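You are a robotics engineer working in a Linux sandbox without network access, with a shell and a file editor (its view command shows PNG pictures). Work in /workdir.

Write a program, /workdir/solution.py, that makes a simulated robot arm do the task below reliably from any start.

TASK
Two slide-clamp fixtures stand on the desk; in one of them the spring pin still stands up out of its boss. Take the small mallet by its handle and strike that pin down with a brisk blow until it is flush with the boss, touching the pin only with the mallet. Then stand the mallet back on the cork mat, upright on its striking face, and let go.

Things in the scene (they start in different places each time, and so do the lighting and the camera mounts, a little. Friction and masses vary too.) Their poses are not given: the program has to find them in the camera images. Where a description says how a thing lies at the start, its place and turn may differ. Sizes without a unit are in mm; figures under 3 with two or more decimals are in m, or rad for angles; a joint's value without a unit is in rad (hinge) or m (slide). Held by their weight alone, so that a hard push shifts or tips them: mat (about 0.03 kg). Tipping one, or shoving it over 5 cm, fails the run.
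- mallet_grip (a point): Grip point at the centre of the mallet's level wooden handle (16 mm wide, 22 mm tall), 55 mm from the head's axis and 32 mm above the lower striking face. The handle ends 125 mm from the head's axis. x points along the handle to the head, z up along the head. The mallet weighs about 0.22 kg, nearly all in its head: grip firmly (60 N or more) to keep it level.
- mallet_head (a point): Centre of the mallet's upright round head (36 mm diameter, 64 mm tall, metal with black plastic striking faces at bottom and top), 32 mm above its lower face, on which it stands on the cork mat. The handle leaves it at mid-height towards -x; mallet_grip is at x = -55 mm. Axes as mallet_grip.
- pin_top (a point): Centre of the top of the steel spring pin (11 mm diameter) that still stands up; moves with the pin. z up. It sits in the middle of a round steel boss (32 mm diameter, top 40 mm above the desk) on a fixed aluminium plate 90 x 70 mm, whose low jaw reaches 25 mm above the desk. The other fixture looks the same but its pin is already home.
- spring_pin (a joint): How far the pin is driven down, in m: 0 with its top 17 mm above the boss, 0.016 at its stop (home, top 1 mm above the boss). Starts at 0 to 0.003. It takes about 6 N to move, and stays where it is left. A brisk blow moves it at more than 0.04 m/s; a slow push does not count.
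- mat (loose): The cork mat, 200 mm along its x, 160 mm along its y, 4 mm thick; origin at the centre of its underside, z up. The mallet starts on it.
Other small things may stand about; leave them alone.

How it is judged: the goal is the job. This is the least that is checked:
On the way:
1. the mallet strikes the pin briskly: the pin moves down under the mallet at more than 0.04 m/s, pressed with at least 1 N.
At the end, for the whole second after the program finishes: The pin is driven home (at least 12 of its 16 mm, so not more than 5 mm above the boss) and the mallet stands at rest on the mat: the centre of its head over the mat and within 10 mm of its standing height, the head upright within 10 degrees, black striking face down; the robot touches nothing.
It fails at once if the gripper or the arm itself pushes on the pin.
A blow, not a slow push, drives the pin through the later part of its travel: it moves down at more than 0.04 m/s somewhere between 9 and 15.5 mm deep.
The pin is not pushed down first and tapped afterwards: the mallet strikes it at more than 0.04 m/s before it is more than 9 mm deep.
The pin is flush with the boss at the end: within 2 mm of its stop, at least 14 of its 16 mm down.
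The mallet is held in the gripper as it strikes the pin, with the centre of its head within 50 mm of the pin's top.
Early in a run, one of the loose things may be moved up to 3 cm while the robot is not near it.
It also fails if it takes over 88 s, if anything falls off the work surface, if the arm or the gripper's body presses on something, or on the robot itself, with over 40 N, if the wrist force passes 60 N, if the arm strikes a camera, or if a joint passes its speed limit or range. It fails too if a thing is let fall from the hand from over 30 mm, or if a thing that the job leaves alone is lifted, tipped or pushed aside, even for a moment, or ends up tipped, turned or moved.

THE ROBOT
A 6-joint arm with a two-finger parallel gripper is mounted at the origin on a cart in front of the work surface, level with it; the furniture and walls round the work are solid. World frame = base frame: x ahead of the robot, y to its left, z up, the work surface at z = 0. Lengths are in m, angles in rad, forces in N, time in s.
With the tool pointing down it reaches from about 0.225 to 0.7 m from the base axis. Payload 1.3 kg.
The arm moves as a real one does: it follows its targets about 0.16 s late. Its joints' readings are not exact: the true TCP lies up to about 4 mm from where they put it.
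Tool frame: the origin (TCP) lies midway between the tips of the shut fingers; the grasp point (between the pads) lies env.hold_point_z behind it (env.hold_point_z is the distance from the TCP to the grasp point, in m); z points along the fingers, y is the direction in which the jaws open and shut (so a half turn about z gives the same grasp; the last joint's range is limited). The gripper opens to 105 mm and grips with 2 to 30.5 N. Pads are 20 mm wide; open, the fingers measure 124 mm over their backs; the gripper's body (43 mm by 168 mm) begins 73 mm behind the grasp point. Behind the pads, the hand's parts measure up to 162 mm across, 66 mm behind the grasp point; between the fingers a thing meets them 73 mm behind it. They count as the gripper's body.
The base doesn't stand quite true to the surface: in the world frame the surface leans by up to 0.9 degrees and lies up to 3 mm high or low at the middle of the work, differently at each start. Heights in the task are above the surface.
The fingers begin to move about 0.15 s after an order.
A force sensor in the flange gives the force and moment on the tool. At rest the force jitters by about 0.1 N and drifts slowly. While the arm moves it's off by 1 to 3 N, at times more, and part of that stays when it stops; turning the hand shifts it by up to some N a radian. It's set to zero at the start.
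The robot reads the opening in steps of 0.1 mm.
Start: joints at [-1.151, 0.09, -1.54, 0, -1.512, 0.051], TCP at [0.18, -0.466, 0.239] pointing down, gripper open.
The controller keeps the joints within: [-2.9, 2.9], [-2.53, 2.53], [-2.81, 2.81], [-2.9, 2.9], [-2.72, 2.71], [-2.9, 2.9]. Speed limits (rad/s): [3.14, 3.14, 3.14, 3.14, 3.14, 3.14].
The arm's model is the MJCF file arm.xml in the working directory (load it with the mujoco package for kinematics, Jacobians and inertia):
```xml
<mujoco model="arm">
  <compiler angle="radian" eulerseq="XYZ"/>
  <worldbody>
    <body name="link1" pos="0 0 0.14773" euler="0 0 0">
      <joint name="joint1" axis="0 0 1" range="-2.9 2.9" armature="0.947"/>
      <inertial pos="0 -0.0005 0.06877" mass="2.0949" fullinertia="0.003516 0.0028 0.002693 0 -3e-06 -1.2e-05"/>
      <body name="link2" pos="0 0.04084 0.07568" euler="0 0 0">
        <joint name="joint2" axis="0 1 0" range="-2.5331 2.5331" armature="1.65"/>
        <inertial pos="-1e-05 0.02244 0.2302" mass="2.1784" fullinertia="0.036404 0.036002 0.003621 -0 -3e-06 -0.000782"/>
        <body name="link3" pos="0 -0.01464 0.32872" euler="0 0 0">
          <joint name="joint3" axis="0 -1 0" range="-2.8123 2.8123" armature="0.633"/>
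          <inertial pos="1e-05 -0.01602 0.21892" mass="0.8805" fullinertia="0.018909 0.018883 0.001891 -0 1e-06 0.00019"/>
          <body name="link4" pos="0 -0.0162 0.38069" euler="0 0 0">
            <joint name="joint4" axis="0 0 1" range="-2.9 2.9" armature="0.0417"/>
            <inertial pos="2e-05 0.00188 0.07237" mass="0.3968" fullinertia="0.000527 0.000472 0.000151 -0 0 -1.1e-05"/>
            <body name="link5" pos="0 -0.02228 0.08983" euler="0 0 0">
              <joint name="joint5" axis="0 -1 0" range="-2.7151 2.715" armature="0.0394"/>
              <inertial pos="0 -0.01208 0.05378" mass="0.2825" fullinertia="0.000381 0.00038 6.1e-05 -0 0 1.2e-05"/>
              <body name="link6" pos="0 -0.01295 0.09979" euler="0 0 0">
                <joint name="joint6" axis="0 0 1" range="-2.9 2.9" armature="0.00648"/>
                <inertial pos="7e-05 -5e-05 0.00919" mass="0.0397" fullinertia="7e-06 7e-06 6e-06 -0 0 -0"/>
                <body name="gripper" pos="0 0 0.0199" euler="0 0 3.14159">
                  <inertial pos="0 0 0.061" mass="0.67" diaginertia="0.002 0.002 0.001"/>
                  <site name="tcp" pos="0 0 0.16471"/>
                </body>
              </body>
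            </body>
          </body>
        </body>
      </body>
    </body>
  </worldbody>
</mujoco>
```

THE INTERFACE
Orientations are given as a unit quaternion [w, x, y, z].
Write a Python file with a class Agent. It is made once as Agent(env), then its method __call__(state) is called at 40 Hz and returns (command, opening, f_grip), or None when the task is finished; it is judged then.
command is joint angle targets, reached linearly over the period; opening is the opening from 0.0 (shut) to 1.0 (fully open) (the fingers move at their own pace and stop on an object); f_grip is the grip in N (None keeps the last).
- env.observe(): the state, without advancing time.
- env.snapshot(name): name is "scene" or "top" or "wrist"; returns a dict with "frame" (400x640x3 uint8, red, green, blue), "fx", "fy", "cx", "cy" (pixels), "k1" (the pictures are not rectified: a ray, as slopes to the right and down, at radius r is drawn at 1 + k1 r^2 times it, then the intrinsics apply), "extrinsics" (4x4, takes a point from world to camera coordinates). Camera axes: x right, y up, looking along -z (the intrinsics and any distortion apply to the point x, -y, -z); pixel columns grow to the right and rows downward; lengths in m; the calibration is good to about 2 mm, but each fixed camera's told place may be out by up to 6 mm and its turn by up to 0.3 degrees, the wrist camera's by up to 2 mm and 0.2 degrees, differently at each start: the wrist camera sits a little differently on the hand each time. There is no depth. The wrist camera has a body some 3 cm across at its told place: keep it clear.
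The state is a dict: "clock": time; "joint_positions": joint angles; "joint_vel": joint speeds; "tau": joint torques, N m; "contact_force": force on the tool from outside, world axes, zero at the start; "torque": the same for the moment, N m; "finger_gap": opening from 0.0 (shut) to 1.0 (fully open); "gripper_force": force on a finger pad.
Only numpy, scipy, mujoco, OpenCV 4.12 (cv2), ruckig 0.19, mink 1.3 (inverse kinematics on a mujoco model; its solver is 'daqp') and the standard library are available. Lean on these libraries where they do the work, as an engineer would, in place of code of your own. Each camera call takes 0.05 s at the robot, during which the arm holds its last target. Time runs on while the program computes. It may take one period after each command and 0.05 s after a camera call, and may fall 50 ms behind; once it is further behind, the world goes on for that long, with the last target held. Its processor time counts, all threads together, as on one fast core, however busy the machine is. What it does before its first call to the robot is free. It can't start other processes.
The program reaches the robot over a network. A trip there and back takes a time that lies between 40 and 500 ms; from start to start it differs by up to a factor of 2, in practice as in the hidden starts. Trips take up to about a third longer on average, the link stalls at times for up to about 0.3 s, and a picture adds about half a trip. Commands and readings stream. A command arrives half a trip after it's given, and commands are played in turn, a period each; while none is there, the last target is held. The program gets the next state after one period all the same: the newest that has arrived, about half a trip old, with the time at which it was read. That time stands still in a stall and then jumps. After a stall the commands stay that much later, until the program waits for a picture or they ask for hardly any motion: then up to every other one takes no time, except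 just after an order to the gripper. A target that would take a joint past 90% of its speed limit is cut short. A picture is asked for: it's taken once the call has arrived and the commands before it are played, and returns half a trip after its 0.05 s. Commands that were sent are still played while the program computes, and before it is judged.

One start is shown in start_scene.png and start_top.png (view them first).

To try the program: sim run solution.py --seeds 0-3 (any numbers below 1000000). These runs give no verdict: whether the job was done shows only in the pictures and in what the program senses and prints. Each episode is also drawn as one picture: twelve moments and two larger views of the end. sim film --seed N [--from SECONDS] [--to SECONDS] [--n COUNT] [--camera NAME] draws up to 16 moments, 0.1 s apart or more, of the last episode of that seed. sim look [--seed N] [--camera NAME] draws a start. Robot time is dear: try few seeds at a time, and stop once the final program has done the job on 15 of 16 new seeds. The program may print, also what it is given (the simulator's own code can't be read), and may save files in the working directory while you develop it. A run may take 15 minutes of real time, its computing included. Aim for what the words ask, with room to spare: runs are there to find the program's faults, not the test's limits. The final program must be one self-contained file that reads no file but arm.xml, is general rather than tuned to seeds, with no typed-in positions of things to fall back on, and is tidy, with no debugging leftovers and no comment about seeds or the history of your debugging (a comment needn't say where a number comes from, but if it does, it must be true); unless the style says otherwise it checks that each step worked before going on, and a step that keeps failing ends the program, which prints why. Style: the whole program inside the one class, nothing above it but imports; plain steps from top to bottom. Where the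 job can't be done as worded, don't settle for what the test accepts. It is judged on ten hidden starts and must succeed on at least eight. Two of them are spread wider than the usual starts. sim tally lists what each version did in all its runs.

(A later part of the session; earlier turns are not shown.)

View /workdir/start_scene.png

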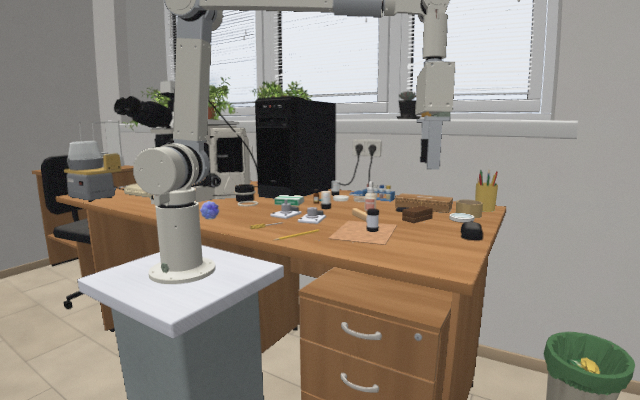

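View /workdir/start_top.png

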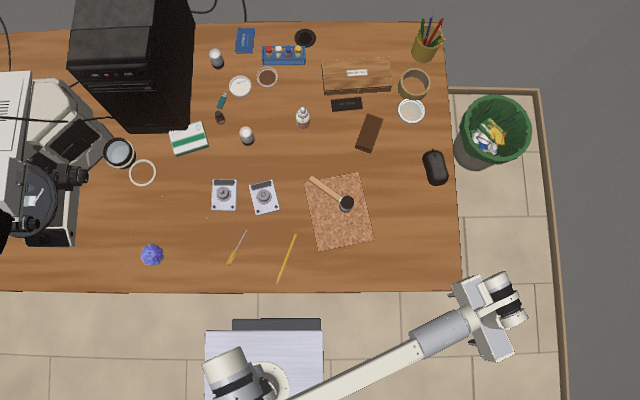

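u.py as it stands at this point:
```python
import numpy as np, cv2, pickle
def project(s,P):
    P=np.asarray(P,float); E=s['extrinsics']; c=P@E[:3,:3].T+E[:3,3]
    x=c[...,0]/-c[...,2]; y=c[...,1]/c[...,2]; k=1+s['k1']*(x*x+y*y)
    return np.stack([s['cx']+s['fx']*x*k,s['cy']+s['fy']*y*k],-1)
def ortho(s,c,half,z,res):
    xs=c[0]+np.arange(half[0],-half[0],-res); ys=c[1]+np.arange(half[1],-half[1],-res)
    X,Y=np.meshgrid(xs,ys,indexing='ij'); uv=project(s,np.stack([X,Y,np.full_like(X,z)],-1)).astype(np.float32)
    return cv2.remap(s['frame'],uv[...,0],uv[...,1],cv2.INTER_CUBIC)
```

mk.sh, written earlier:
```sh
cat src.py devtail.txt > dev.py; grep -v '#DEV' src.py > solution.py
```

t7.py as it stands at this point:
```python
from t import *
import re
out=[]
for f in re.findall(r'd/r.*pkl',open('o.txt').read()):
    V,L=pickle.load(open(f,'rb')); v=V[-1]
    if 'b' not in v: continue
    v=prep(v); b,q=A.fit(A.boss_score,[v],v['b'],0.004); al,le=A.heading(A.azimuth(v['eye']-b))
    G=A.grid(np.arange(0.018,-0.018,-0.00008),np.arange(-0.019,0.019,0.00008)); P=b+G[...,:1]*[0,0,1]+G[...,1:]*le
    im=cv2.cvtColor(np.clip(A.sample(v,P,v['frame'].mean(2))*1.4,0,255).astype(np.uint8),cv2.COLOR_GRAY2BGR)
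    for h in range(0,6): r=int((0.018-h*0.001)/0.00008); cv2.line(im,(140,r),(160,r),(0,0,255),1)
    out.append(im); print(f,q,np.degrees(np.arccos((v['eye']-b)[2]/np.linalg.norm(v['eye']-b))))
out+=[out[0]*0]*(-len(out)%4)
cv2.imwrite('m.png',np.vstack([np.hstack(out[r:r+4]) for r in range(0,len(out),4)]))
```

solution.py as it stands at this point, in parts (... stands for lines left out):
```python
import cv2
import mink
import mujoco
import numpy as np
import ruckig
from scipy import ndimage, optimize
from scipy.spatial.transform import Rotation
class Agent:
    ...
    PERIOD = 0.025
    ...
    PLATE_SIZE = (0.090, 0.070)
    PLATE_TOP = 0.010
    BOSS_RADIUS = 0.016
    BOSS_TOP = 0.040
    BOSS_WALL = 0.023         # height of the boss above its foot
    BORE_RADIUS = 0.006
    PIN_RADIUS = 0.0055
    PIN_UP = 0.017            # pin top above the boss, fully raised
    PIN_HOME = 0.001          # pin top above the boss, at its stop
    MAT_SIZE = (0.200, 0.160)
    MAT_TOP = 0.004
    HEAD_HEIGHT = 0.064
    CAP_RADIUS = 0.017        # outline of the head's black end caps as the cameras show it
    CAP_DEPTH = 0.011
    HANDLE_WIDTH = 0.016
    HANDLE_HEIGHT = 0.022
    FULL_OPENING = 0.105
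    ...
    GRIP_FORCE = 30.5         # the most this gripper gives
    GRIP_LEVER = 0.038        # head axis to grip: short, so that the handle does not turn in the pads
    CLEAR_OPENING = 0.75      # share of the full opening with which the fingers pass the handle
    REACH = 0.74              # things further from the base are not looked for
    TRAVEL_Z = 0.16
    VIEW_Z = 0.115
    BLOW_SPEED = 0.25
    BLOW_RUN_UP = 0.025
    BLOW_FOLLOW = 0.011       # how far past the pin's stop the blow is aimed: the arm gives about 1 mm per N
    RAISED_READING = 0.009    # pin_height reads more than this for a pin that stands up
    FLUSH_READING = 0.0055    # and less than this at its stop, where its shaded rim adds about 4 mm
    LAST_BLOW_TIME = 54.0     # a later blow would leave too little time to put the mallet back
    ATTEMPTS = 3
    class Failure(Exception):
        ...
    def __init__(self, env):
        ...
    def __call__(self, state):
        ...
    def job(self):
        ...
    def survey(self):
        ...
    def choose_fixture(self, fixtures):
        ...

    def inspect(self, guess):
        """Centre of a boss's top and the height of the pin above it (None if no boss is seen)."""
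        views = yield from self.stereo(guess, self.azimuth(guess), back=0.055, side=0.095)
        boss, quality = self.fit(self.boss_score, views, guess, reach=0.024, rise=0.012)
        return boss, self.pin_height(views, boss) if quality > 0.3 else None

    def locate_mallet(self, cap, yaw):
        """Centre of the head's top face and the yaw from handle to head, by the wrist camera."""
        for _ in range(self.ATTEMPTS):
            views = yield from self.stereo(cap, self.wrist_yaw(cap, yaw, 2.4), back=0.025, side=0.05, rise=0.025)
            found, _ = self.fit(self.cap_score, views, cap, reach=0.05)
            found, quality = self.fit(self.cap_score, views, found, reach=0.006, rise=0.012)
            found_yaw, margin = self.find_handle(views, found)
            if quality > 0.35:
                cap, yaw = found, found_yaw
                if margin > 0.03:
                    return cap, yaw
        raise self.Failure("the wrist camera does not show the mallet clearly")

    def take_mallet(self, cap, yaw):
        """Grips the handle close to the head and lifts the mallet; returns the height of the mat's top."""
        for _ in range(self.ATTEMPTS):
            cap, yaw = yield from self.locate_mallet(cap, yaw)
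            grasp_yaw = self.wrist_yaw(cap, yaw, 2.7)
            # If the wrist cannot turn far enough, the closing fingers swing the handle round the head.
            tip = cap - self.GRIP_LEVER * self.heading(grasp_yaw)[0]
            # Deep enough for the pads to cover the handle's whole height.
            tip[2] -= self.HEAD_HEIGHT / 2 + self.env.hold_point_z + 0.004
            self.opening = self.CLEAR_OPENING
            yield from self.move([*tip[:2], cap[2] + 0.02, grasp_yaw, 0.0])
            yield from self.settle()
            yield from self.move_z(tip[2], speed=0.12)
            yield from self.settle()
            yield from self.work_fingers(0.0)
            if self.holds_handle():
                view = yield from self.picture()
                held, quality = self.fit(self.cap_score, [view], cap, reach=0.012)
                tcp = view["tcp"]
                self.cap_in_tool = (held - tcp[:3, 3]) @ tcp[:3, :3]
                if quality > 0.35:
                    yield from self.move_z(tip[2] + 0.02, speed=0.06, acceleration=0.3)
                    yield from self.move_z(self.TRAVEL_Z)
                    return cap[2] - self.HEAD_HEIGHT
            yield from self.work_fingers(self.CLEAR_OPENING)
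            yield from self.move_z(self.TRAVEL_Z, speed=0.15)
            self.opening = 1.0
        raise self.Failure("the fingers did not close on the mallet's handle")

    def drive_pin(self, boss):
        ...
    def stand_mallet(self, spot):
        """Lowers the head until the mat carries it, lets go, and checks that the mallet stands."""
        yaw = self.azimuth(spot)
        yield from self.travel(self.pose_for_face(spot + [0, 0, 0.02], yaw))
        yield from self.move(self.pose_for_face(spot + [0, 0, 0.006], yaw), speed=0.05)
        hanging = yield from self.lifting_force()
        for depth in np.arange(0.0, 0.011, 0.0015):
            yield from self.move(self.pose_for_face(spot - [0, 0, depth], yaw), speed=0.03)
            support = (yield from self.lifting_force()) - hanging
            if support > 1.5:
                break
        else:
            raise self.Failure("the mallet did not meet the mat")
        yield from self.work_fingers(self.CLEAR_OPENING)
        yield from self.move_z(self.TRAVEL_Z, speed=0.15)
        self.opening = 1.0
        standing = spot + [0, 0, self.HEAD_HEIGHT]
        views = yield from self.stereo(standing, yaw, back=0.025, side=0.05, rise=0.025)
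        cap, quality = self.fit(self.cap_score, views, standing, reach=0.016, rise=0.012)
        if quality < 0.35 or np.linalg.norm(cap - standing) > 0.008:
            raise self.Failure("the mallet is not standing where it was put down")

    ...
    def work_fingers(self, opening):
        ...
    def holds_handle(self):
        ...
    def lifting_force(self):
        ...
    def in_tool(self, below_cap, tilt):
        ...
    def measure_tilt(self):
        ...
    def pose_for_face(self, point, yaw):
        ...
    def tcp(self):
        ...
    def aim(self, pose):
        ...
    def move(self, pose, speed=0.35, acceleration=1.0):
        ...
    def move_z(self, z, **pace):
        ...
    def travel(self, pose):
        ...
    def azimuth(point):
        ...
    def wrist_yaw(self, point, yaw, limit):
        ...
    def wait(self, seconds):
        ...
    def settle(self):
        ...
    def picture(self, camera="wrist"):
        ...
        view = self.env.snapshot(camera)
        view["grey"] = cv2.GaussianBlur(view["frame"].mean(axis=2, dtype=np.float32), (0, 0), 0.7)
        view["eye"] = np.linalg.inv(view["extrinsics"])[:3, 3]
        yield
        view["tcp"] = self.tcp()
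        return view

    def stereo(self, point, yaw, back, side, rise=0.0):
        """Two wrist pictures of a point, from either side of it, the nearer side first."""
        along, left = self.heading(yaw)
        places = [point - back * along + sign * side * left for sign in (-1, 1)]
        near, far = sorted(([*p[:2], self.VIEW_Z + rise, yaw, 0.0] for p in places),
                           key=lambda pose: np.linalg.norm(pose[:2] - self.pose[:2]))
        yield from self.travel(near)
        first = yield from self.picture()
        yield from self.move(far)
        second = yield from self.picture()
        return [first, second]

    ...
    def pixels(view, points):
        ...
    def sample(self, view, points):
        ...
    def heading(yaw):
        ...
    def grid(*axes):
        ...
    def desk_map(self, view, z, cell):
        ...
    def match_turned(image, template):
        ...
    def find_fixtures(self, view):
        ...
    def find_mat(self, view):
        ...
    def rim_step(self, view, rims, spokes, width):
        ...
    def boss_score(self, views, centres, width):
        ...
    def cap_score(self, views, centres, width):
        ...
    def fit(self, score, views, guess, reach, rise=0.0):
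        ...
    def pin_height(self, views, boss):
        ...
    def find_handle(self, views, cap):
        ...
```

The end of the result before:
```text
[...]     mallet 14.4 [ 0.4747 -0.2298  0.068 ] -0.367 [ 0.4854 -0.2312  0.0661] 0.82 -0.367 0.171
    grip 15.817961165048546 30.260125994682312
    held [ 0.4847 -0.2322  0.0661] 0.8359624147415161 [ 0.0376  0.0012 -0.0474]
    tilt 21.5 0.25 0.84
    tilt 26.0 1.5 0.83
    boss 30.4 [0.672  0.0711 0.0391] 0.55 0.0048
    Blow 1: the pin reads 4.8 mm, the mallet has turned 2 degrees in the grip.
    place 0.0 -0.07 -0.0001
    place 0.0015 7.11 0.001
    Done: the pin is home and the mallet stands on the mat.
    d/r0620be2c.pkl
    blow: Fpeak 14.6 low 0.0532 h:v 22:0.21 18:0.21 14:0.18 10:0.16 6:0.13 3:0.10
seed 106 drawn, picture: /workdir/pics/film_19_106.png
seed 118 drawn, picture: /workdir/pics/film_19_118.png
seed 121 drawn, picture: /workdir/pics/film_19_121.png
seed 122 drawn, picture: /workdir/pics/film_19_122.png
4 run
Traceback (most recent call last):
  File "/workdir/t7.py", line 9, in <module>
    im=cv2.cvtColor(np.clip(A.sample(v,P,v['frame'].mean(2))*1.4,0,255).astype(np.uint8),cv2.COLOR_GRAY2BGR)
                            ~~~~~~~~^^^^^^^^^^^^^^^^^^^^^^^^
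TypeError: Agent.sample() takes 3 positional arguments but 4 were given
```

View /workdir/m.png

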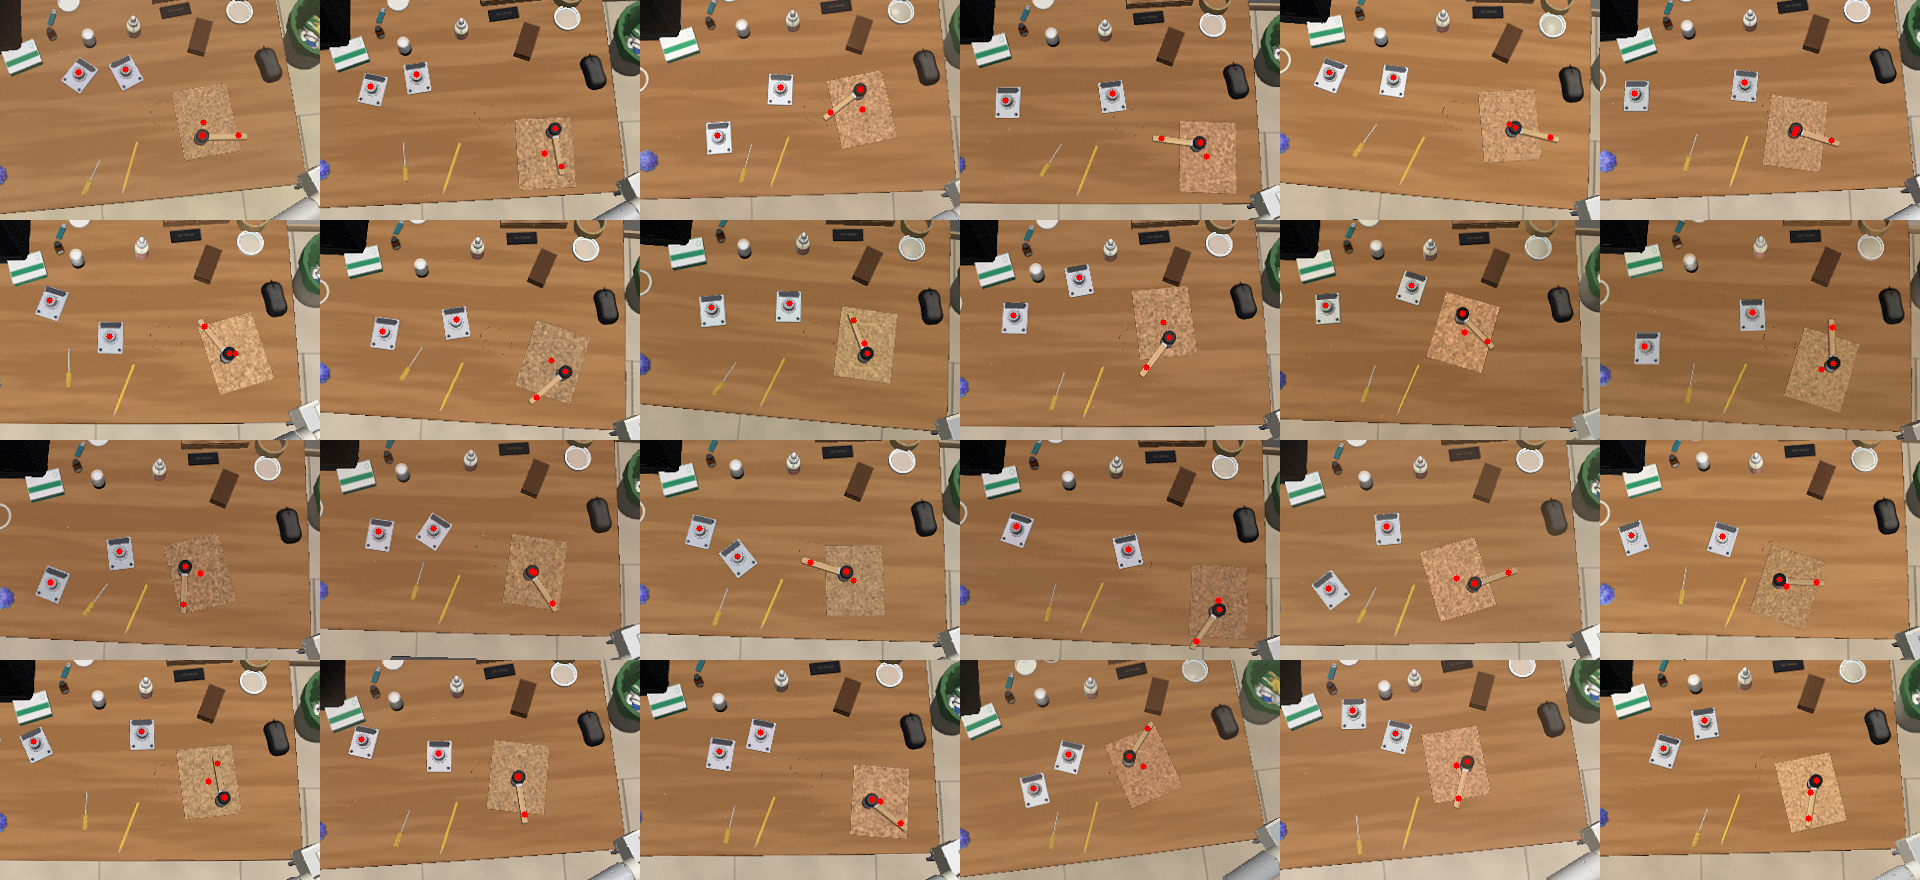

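```bash
cd /workdir; sed -i "s/A.sample(v,P,v\['frame'\].mean(2))/A.sample(v,P)/" t7.py; python t7.py; python -c "
from u import *
a=pickle.load(open('d/r05a96aa6.pkl','rb'))[0]; b=pickle.load(open('d/r05da1a37.pkl','rb'))[0]
r=np.hstack([v['frame'][...,::-1] for v in (a[5],a[6],b[3])]); m=cv2.imread('m.png')
cv2.imwrite('m2.png',np.vstack([r,cv2.resize(m,(1920,450))]))"
```

View /workdir/m2.png

```text
d/r063b8578.pkl 0.545900821685791 53.43097258321468
d/r05da1a37.pkl 0.7479247450828552 53.21556736415944
d/r05a96aa6.pkl 0.65300452709198 53.37419852484678
d/r0620be2c.pkl 0.6904205679893494 53.56858368982065
```

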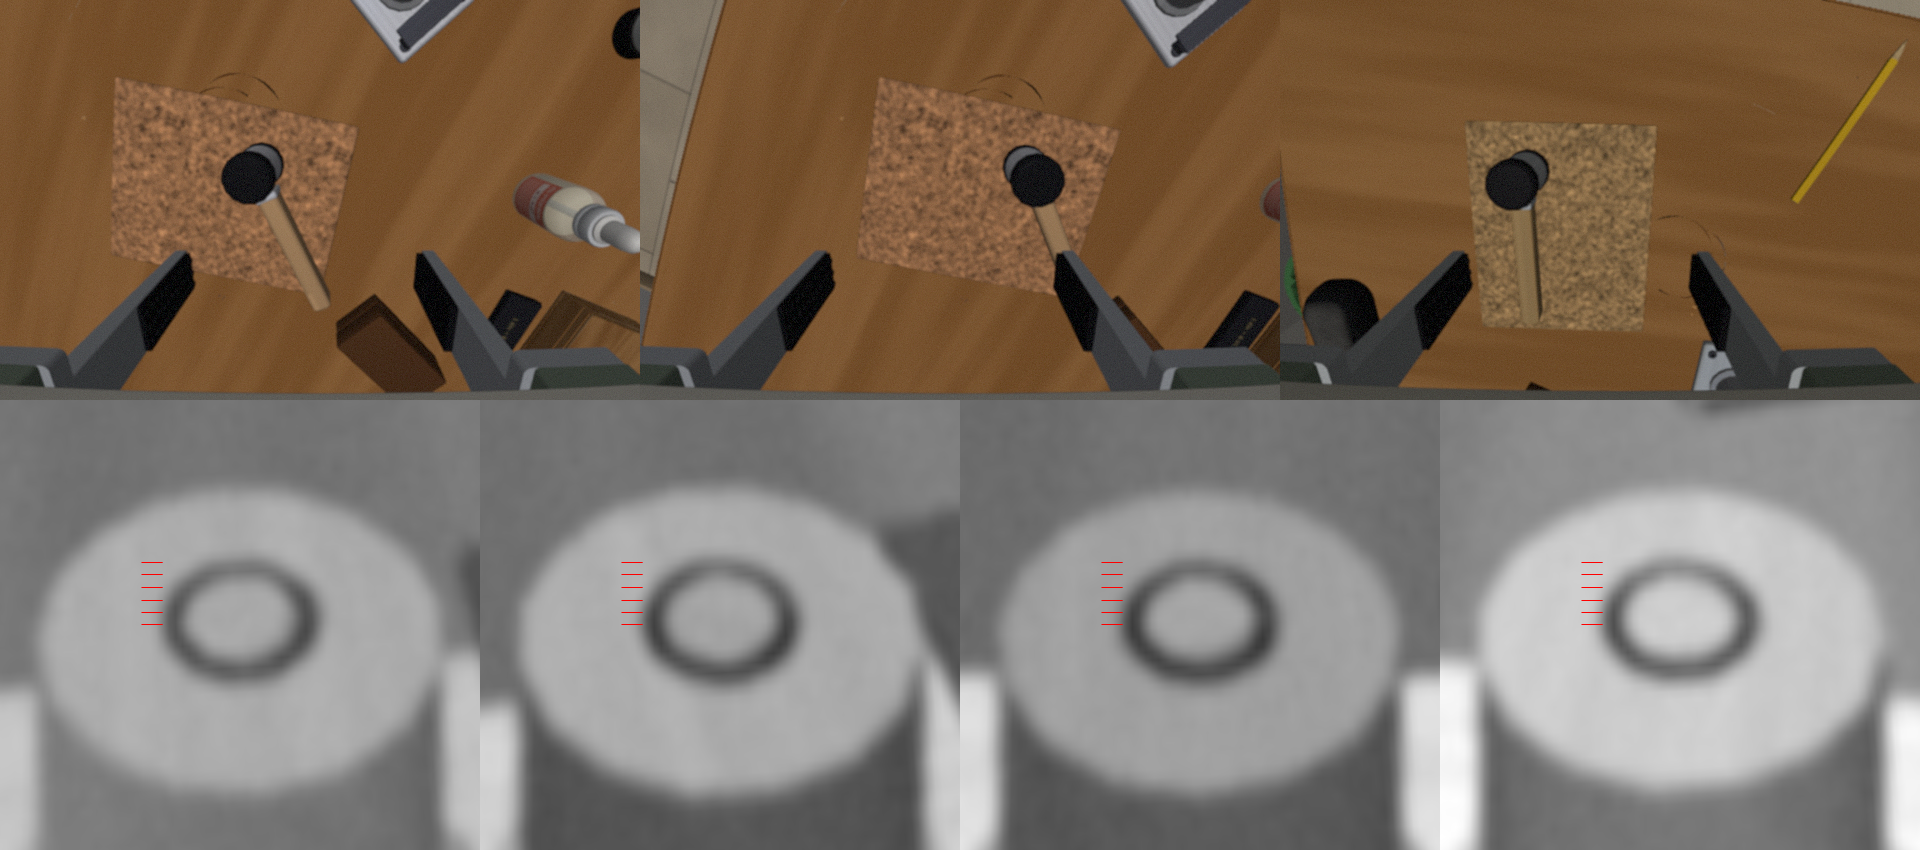

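```bash
cd /workdir; python - <<'E'
s=open('src.py').read()
def rep(a,b):
    global s
    assert a in s,a
    s=s.replace(a,b)
def between(a,b,new):
    global s
    i=s.index(a); j=s.index(b,i) if b else len(s); s=s[:i]+new+s[j:]
between("    def locate_mallet","    def take_mallet",'''    def look_at_mallet(self, cap, yaw):
        """Two wrist pictures with the whole handle clear of the fingers."""
        return (yield from self.stereo(cap, self.wrist_yaw(cap, yaw, 2.4), back=0.065, side=0.055, z=self.TRAVEL_Z))

    def locate_mallet(self, cap, expected_yaw):
        """Centre of the head's top face and the yaw from handle to head, by the wrist camera."""
        yaw = expected_yaw
        for _ in range(self.ATTEMPTS):
            views = yield from self.look_at_mallet(cap, yaw)
            # The search is wide, as the mallet may have been moved since it was last seen.
            found, _ = self.fit(self.cap_score, views, cap, reach=0.05)
            found, quality = self.fit(self.cap_score, views, found, reach=0.006, rise=0.012)
            if quality > 0.35:
                cap = found
                yaw, margin = self.find_handle(views, cap)
                if margin > 0.04 or np.cos(yaw - expected_yaw) > np.cos(0.1):
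                    return cap, yaw
        raise self.Failure("the wrist camera does not show the mallet clearly")

''')
rep("self.stereo(standing, yaw, back=0.025, side=0.05, rise=0.025)","self.look_at_mallet(standing, yaw)")
rep("back=0.055, side=0.095)","back=0.055, side=0.095, z=self.VIEW_Z)")
rep("back, side, rise=0.0)","back, side, z)"); rep("self.VIEW_Z + rise","z")
rep("self.move([*tip[:2], cap[2] + 0.02, grasp_yaw, 0.0])","self.travel([*tip[:2], cap[2] + 0.02, grasp_yaw, 0.0])")
open('src.py','w').write(s)
E
sh mk.sh; grep -n 'DEV\|dbg\|mark' solution.py; sim run solution.py --seeds 200-203
```

```text
seed 200: ran (50.85 s, 0.22 s of it while the program computed)
  peaks (forces smoothed over 0.04 s; joint_speed as a share of its limit): {'wrist_N': 12.28, 'joint_speed': 0.61}
  printed:
    Blow 1: the pin reads 4.5 mm, the mallet has turned 0 degrees in the grip.
    Done: the pin is home and the mallet stands on the mat.
seed 201: ran (41.66 s, 0.11 s of it while the program computed)
  peaks (forces smoothed over 0.04 s; joint_speed as a share of its limit): {'wrist_N': 12.59, 'joint_speed': 0.33}
  printed:
    Blow 1: the pin reads 4.9 mm, the mallet has turned 3 degrees in the grip.
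    Done: the pin is home and the mallet stands on the mat.
seed 202: ran (51.45 s, 0.23 s of it while the program computed)
  peaks (forces smoothed over 0.04 s; joint_speed as a share of its limit): {'wrist_N': 12.57, 'joint_speed': 0.32}
  printed:
    Blow 1: the pin reads 5.0 mm, the mallet has turned 2 degrees in the grip.
    Done: the pin is home and the mallet stands on the mat.
seed 203: ran (40.12 s, 0.11 s of it while the program computed)
  peaks (forces smoothed over 0.04 s; joint_speed as a share of its limit): {'wrist_N': 14.64, 'joint_speed': 0.32}
  printed:
    Blow 1: the pin reads 5.0 mm, the mallet has turned 3 degrees in the grip.
    Done: the pin is home and the mallet stands on the mat.
seed 200 drawn, picture: /workdir/pics/film_23_200.png
seed 201 drawn, picture: /workdir/pics/film_23_201.png
seed 202 drawn, picture: /workdir/pics/film_23_202.png
seed 203 drawn, picture: /workdir/pics/film_23_203.png
4 run
```

```bash
cd /workdir; sim run solution.py --seeds 204-209
```

View /workdir/pics/film_23_202.png

```text
seed 204: ran (49.93 s, 0.23 s of it while the program computed)
  peaks (forces smoothed over 0.04 s; joint_speed as a share of its limit): {'wrist_N': 14.47, 'joint_speed': 0.38}
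  printed:
    Blow 1: the pin reads 4.6 mm, the mallet has turned 4 degrees in the grip.
    Done: the pin is home and the mallet stands on the mat.
seed 205: ran (40.24 s, 0.28 s of it while the program computed)
  peaks (forces smoothed over 0.04 s; joint_speed as a share of its limit): {'wrist_N': 17.65, 'joint_speed': 0.37}
  printed:
    Blow 1: the pin reads 5.2 mm, the mallet has turned 3 degrees in the grip.
    Done: the pin is home and the mallet stands on the mat.
seed 206: ran (45.54 s, 0.3 s of it while the program computed)
  peaks (forces smoothed over 0.04 s; joint_speed as a share of its limit): {'wrist_N': 12.52, 'joint_speed': 0.34}
  printed:
    Blow 1: the pin reads 4.6 mm, the mallet has turned 2 degrees in the grip.
    Done: the pin is home and the mallet stands on the mat.
seed 207: ran (56.38 s, 0.34 s of it while the program computed)
  peaks (forces smoothed over 0.04 s; joint_speed as a share of its limit): {'wrist_N': 17.38, 'joint_speed': 0.36}
  printed:
    Blow 1: the pin reads 5.5 mm, the mallet has turned 4 degrees in the grip.
    Blow 2: the pin reads 5.2 mm, the mallet has turned 13 degrees in the grip.
    Done: the pin is home and the mallet stands on the mat.
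seed 208: ran (49.6 s, 0.26 s of it while the program computed)
  peaks (forces smoothed over 0.04 s; joint_speed as a share of its limit): {'wrist_N': 13.63, 'joint_speed': 0.35}
  printed:
    Blow 1: the pin reads 5.0 mm, the mallet has turned 1 degrees in the grip.
    Done: the pin is home and the mallet stands on the mat.
seed 209: ran (42.58 s, 0.11 s of it while the program computed)
  peaks (forces smoothed over 0.04 s; joint_speed as a share of its limit): {'wrist_N': 13.38, 'joint_speed': 0.59}
  printed:
    Blow 1: the pin reads 4.9 mm, the mallet has turned 2 degrees in the grip.
    Done: the pin is home and the mallet stands on the mat.
seed 204 drawn, picture: /workdir/pics/film_29_204.png
seed 205 drawn, picture: /workdir/pics/film_29_205.png
seed 206 drawn, picture: /workdir/pics/film_29_206.png
seed 207 drawn, picture: /workdir/pics/film_29_207.png
seed 208 drawn, picture: /workdir/pics/film_29_208.png
seed 209 drawn, picture: /workdir/pics/film_29_209.png
6 run
```

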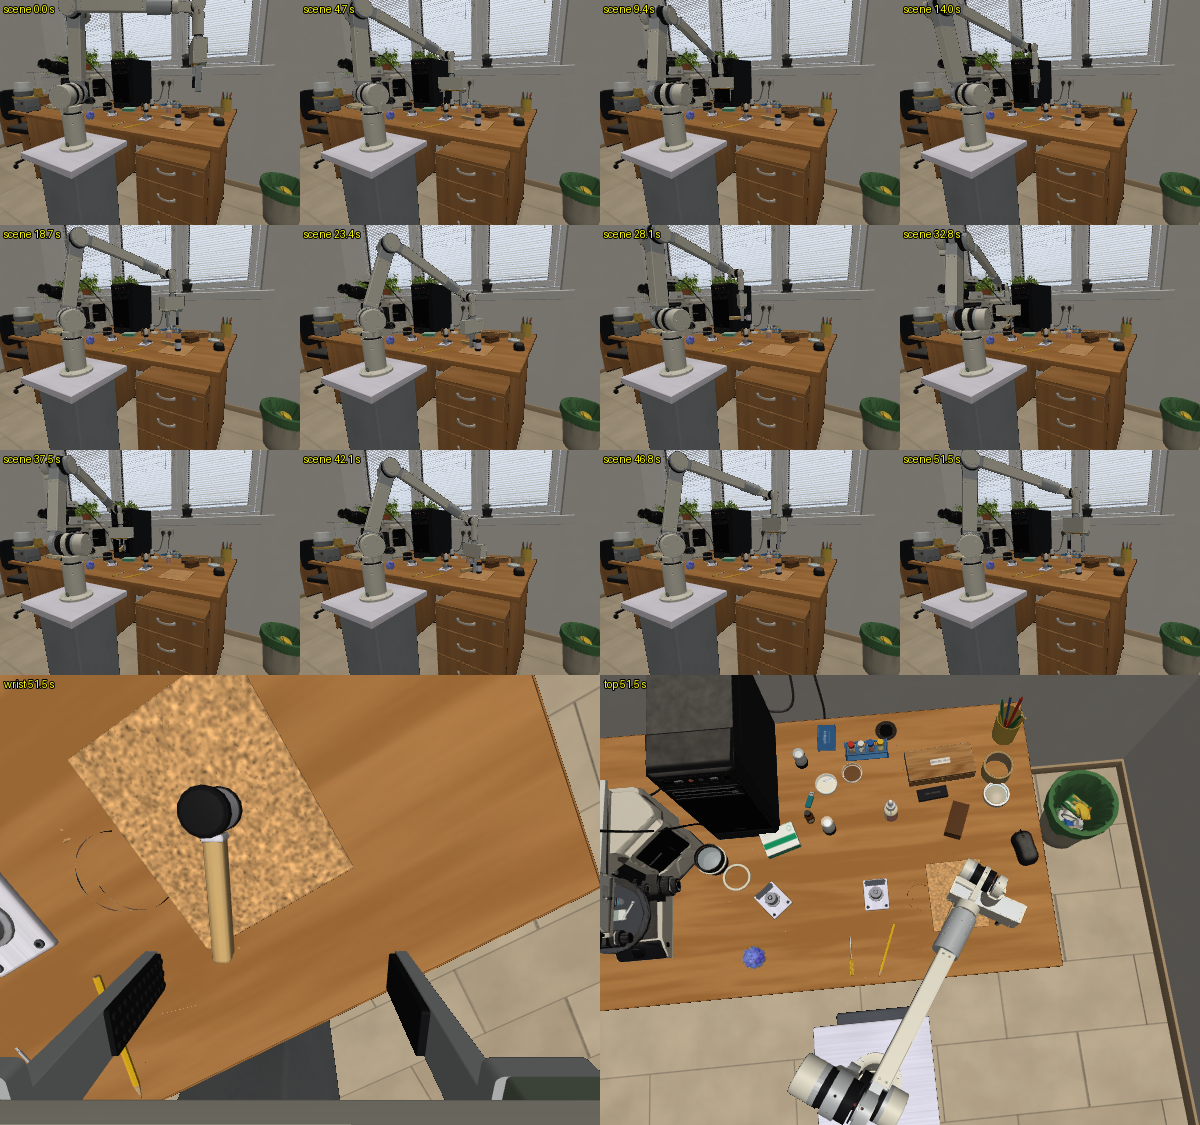

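```bash
cd /workdir; sim run solution.py --seeds 210-215; python -c "
import cv2,glob,numpy as np
I=[cv2.resize(cv2.imread(glob.glob(f'pics/film_*_{s}.png')[0])[675:],(640,240)) for s in range(200,216)]; I+=[I[0]*0]*2
cv2.imwrite('m.png',np.vstack([np.hstack(I[r:r+3]) for r in range(0,18,3)]))"; sim tally
```

View /workdir/m.png

```text
seed 210: ran (47.07 s, 0.4 s of it while the program computed)
  peaks (forces smoothed over 0.04 s; joint_speed as a share of its limit): {'wrist_N': 11.25, 'joint_speed': 0.52}
  printed:
    Blow 1: the pin reads 4.8 mm, the mallet has turned 2 degrees in the grip.
    Done: the pin is home and the mallet stands on the mat.
seed 211: ran (59.17 s, 0.28 s of it while the program computed)
  peaks (forces smoothed over 0.04 s; joint_speed as a share of its limit): {'wrist_N': 18.4, 'joint_speed': 0.33}
  printed:
    Blow 1: the pin reads 5.9 mm, the mallet has turned 4 degrees in the grip.
    Blow 2: the pin reads 5.9 mm, the mallet has turned 12 degrees in the grip.
    Done: the pin is home and the mallet stands on the mat.
seed 212: ran (47.74 s, 0.23 s of it while the program computed)
  peaks (forces smoothed over 0.04 s; joint_speed as a share of its limit): {'wrist_N': 15.84, 'joint_speed': 0.62}
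  printed:
    Blow 1: the pin reads 4.9 mm, the mallet has turned 2 degrees in the grip.
    Done: the pin is home and the mallet stands on the mat.
seed 213: ran (40.46 s, 0.16 s of it while the program computed)
  peaks (forces smoothed over 0.04 s; joint_speed as a share of its limit): {'wrist_N': 15.8, 'joint_speed': 0.32}
  printed:
    Blow 1: the pin reads 5.4 mm, the mallet has turned 2 degrees in the grip.
    Done: the pin is home and the mallet stands on the mat.
seed 214: ran (47.86 s, 0.11 s of it while the program computed)
  peaks (forces smoothed over 0.04 s; joint_speed as a share of its limit): {'wrist_N': 14.95, 'joint_speed': 0.34}
  printed:
    Blow 1: the pin reads 4.8 mm, the mallet has turned 2 degrees in the grip.
    Done: the pin is home and the mallet stands on the mat.
seed 215: ran (44.88 s, 0.24 s of it while the program computed)
  peaks (forces smoothed over 0.04 s; joint_speed as a share of its limit): {'wrist_N': 12.36, 'joint_speed': 0.47}
  printed:
    Blow 1: the pin reads 4.9 mm, the mallet has turned 0 degrees in the grip.
    Done: the pin is home and the mallet stands on the mat.
seed 210 drawn, picture: /workdir/pics/film_35_210.png
seed 211 drawn, picture: /workdir/pics/film_35_211.png
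seed 212 drawn, picture: /workdir/pics/film_35_212.png
seed 213 drawn, picture: /workdir/pics/film_35_213.png
seed 214 drawn, picture: /workdir/pics/film_35_214.png
seed 215 drawn, picture: /workdir/pics/film_35_215.png
6 run
version 1, p0.py: 1 runs, on seeds 0; peak wrist force 0 N, highest fall 0 mm, largest shift of a thing to be left alone 0 mm
version 2, p1.py: 1 runs, on seeds 0; peak wrist force 1 N, highest fall 0 mm, largest shift of a thing to be left alone 0 mm
version 3, dev.py: 1 runs, on seeds 0; peak wrist force 4 N, highest fall 0 mm, largest shift of a thing to be left alone 0 mm
version 4, dev.py: 1 runs, on seeds 0; peak wrist force 13 N, highest fall 0 mm, largest shift of a thing to be left alone 0 mm
version 5, dev.py: 4 runs, on seeds 1-4; peak wrist force 20 N, highest fall 0 mm, largest shift of a thing to be left alone 0 mm
version 6, dev.py: 4 runs, on seeds 1-2,5-6; peak wrist force 16 N, highest fall 0 mm, largest shift of a thing to be left alone 0 mm
version 7, stress.py: 1 runs, on seeds 0; peak wrist force 6 N, highest fall 0 mm, largest shift of a thing to be left alone 0 mm
version 8, dev.py: 2 runs, on seeds 2,7; peak wrist force 15 N, highest fall 0 mm, largest shift of a thing to be left alone 0 mm
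version 9, dev.py: 4 runs, on seeds 106,118,121-122; peak wrist force 17 N, highest fall 0 mm, largest shift of a thing to be left alone 0 mm
version 10, solution.py as it stands: 16 runs, on seeds 200-215; peak wrist force 18 N, highest fall 0 mm, largest shift of a thing to be left alone 0 mm
```

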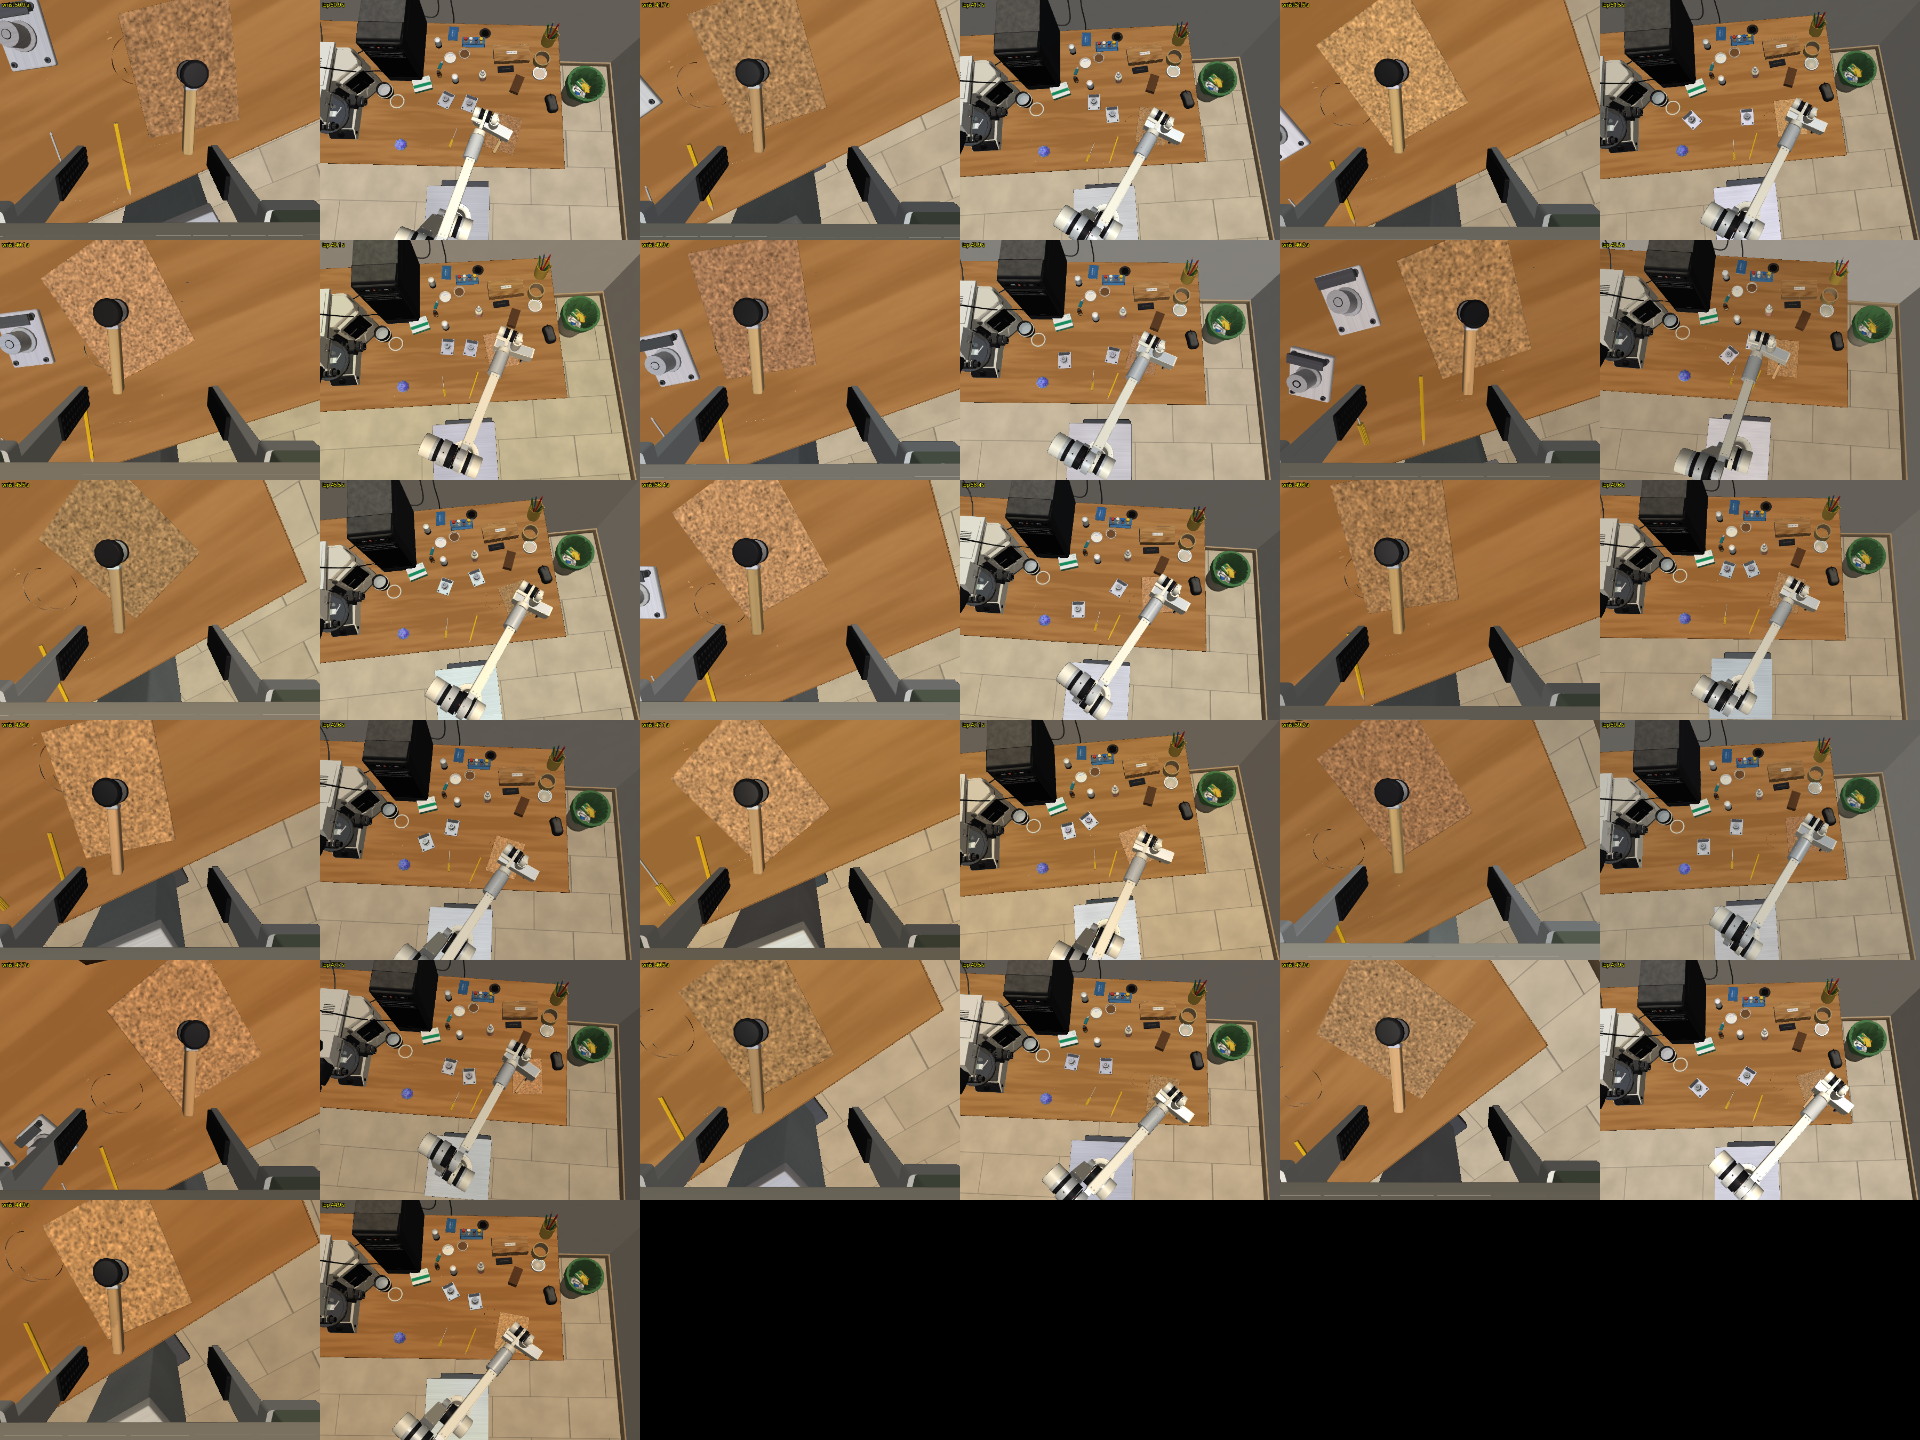

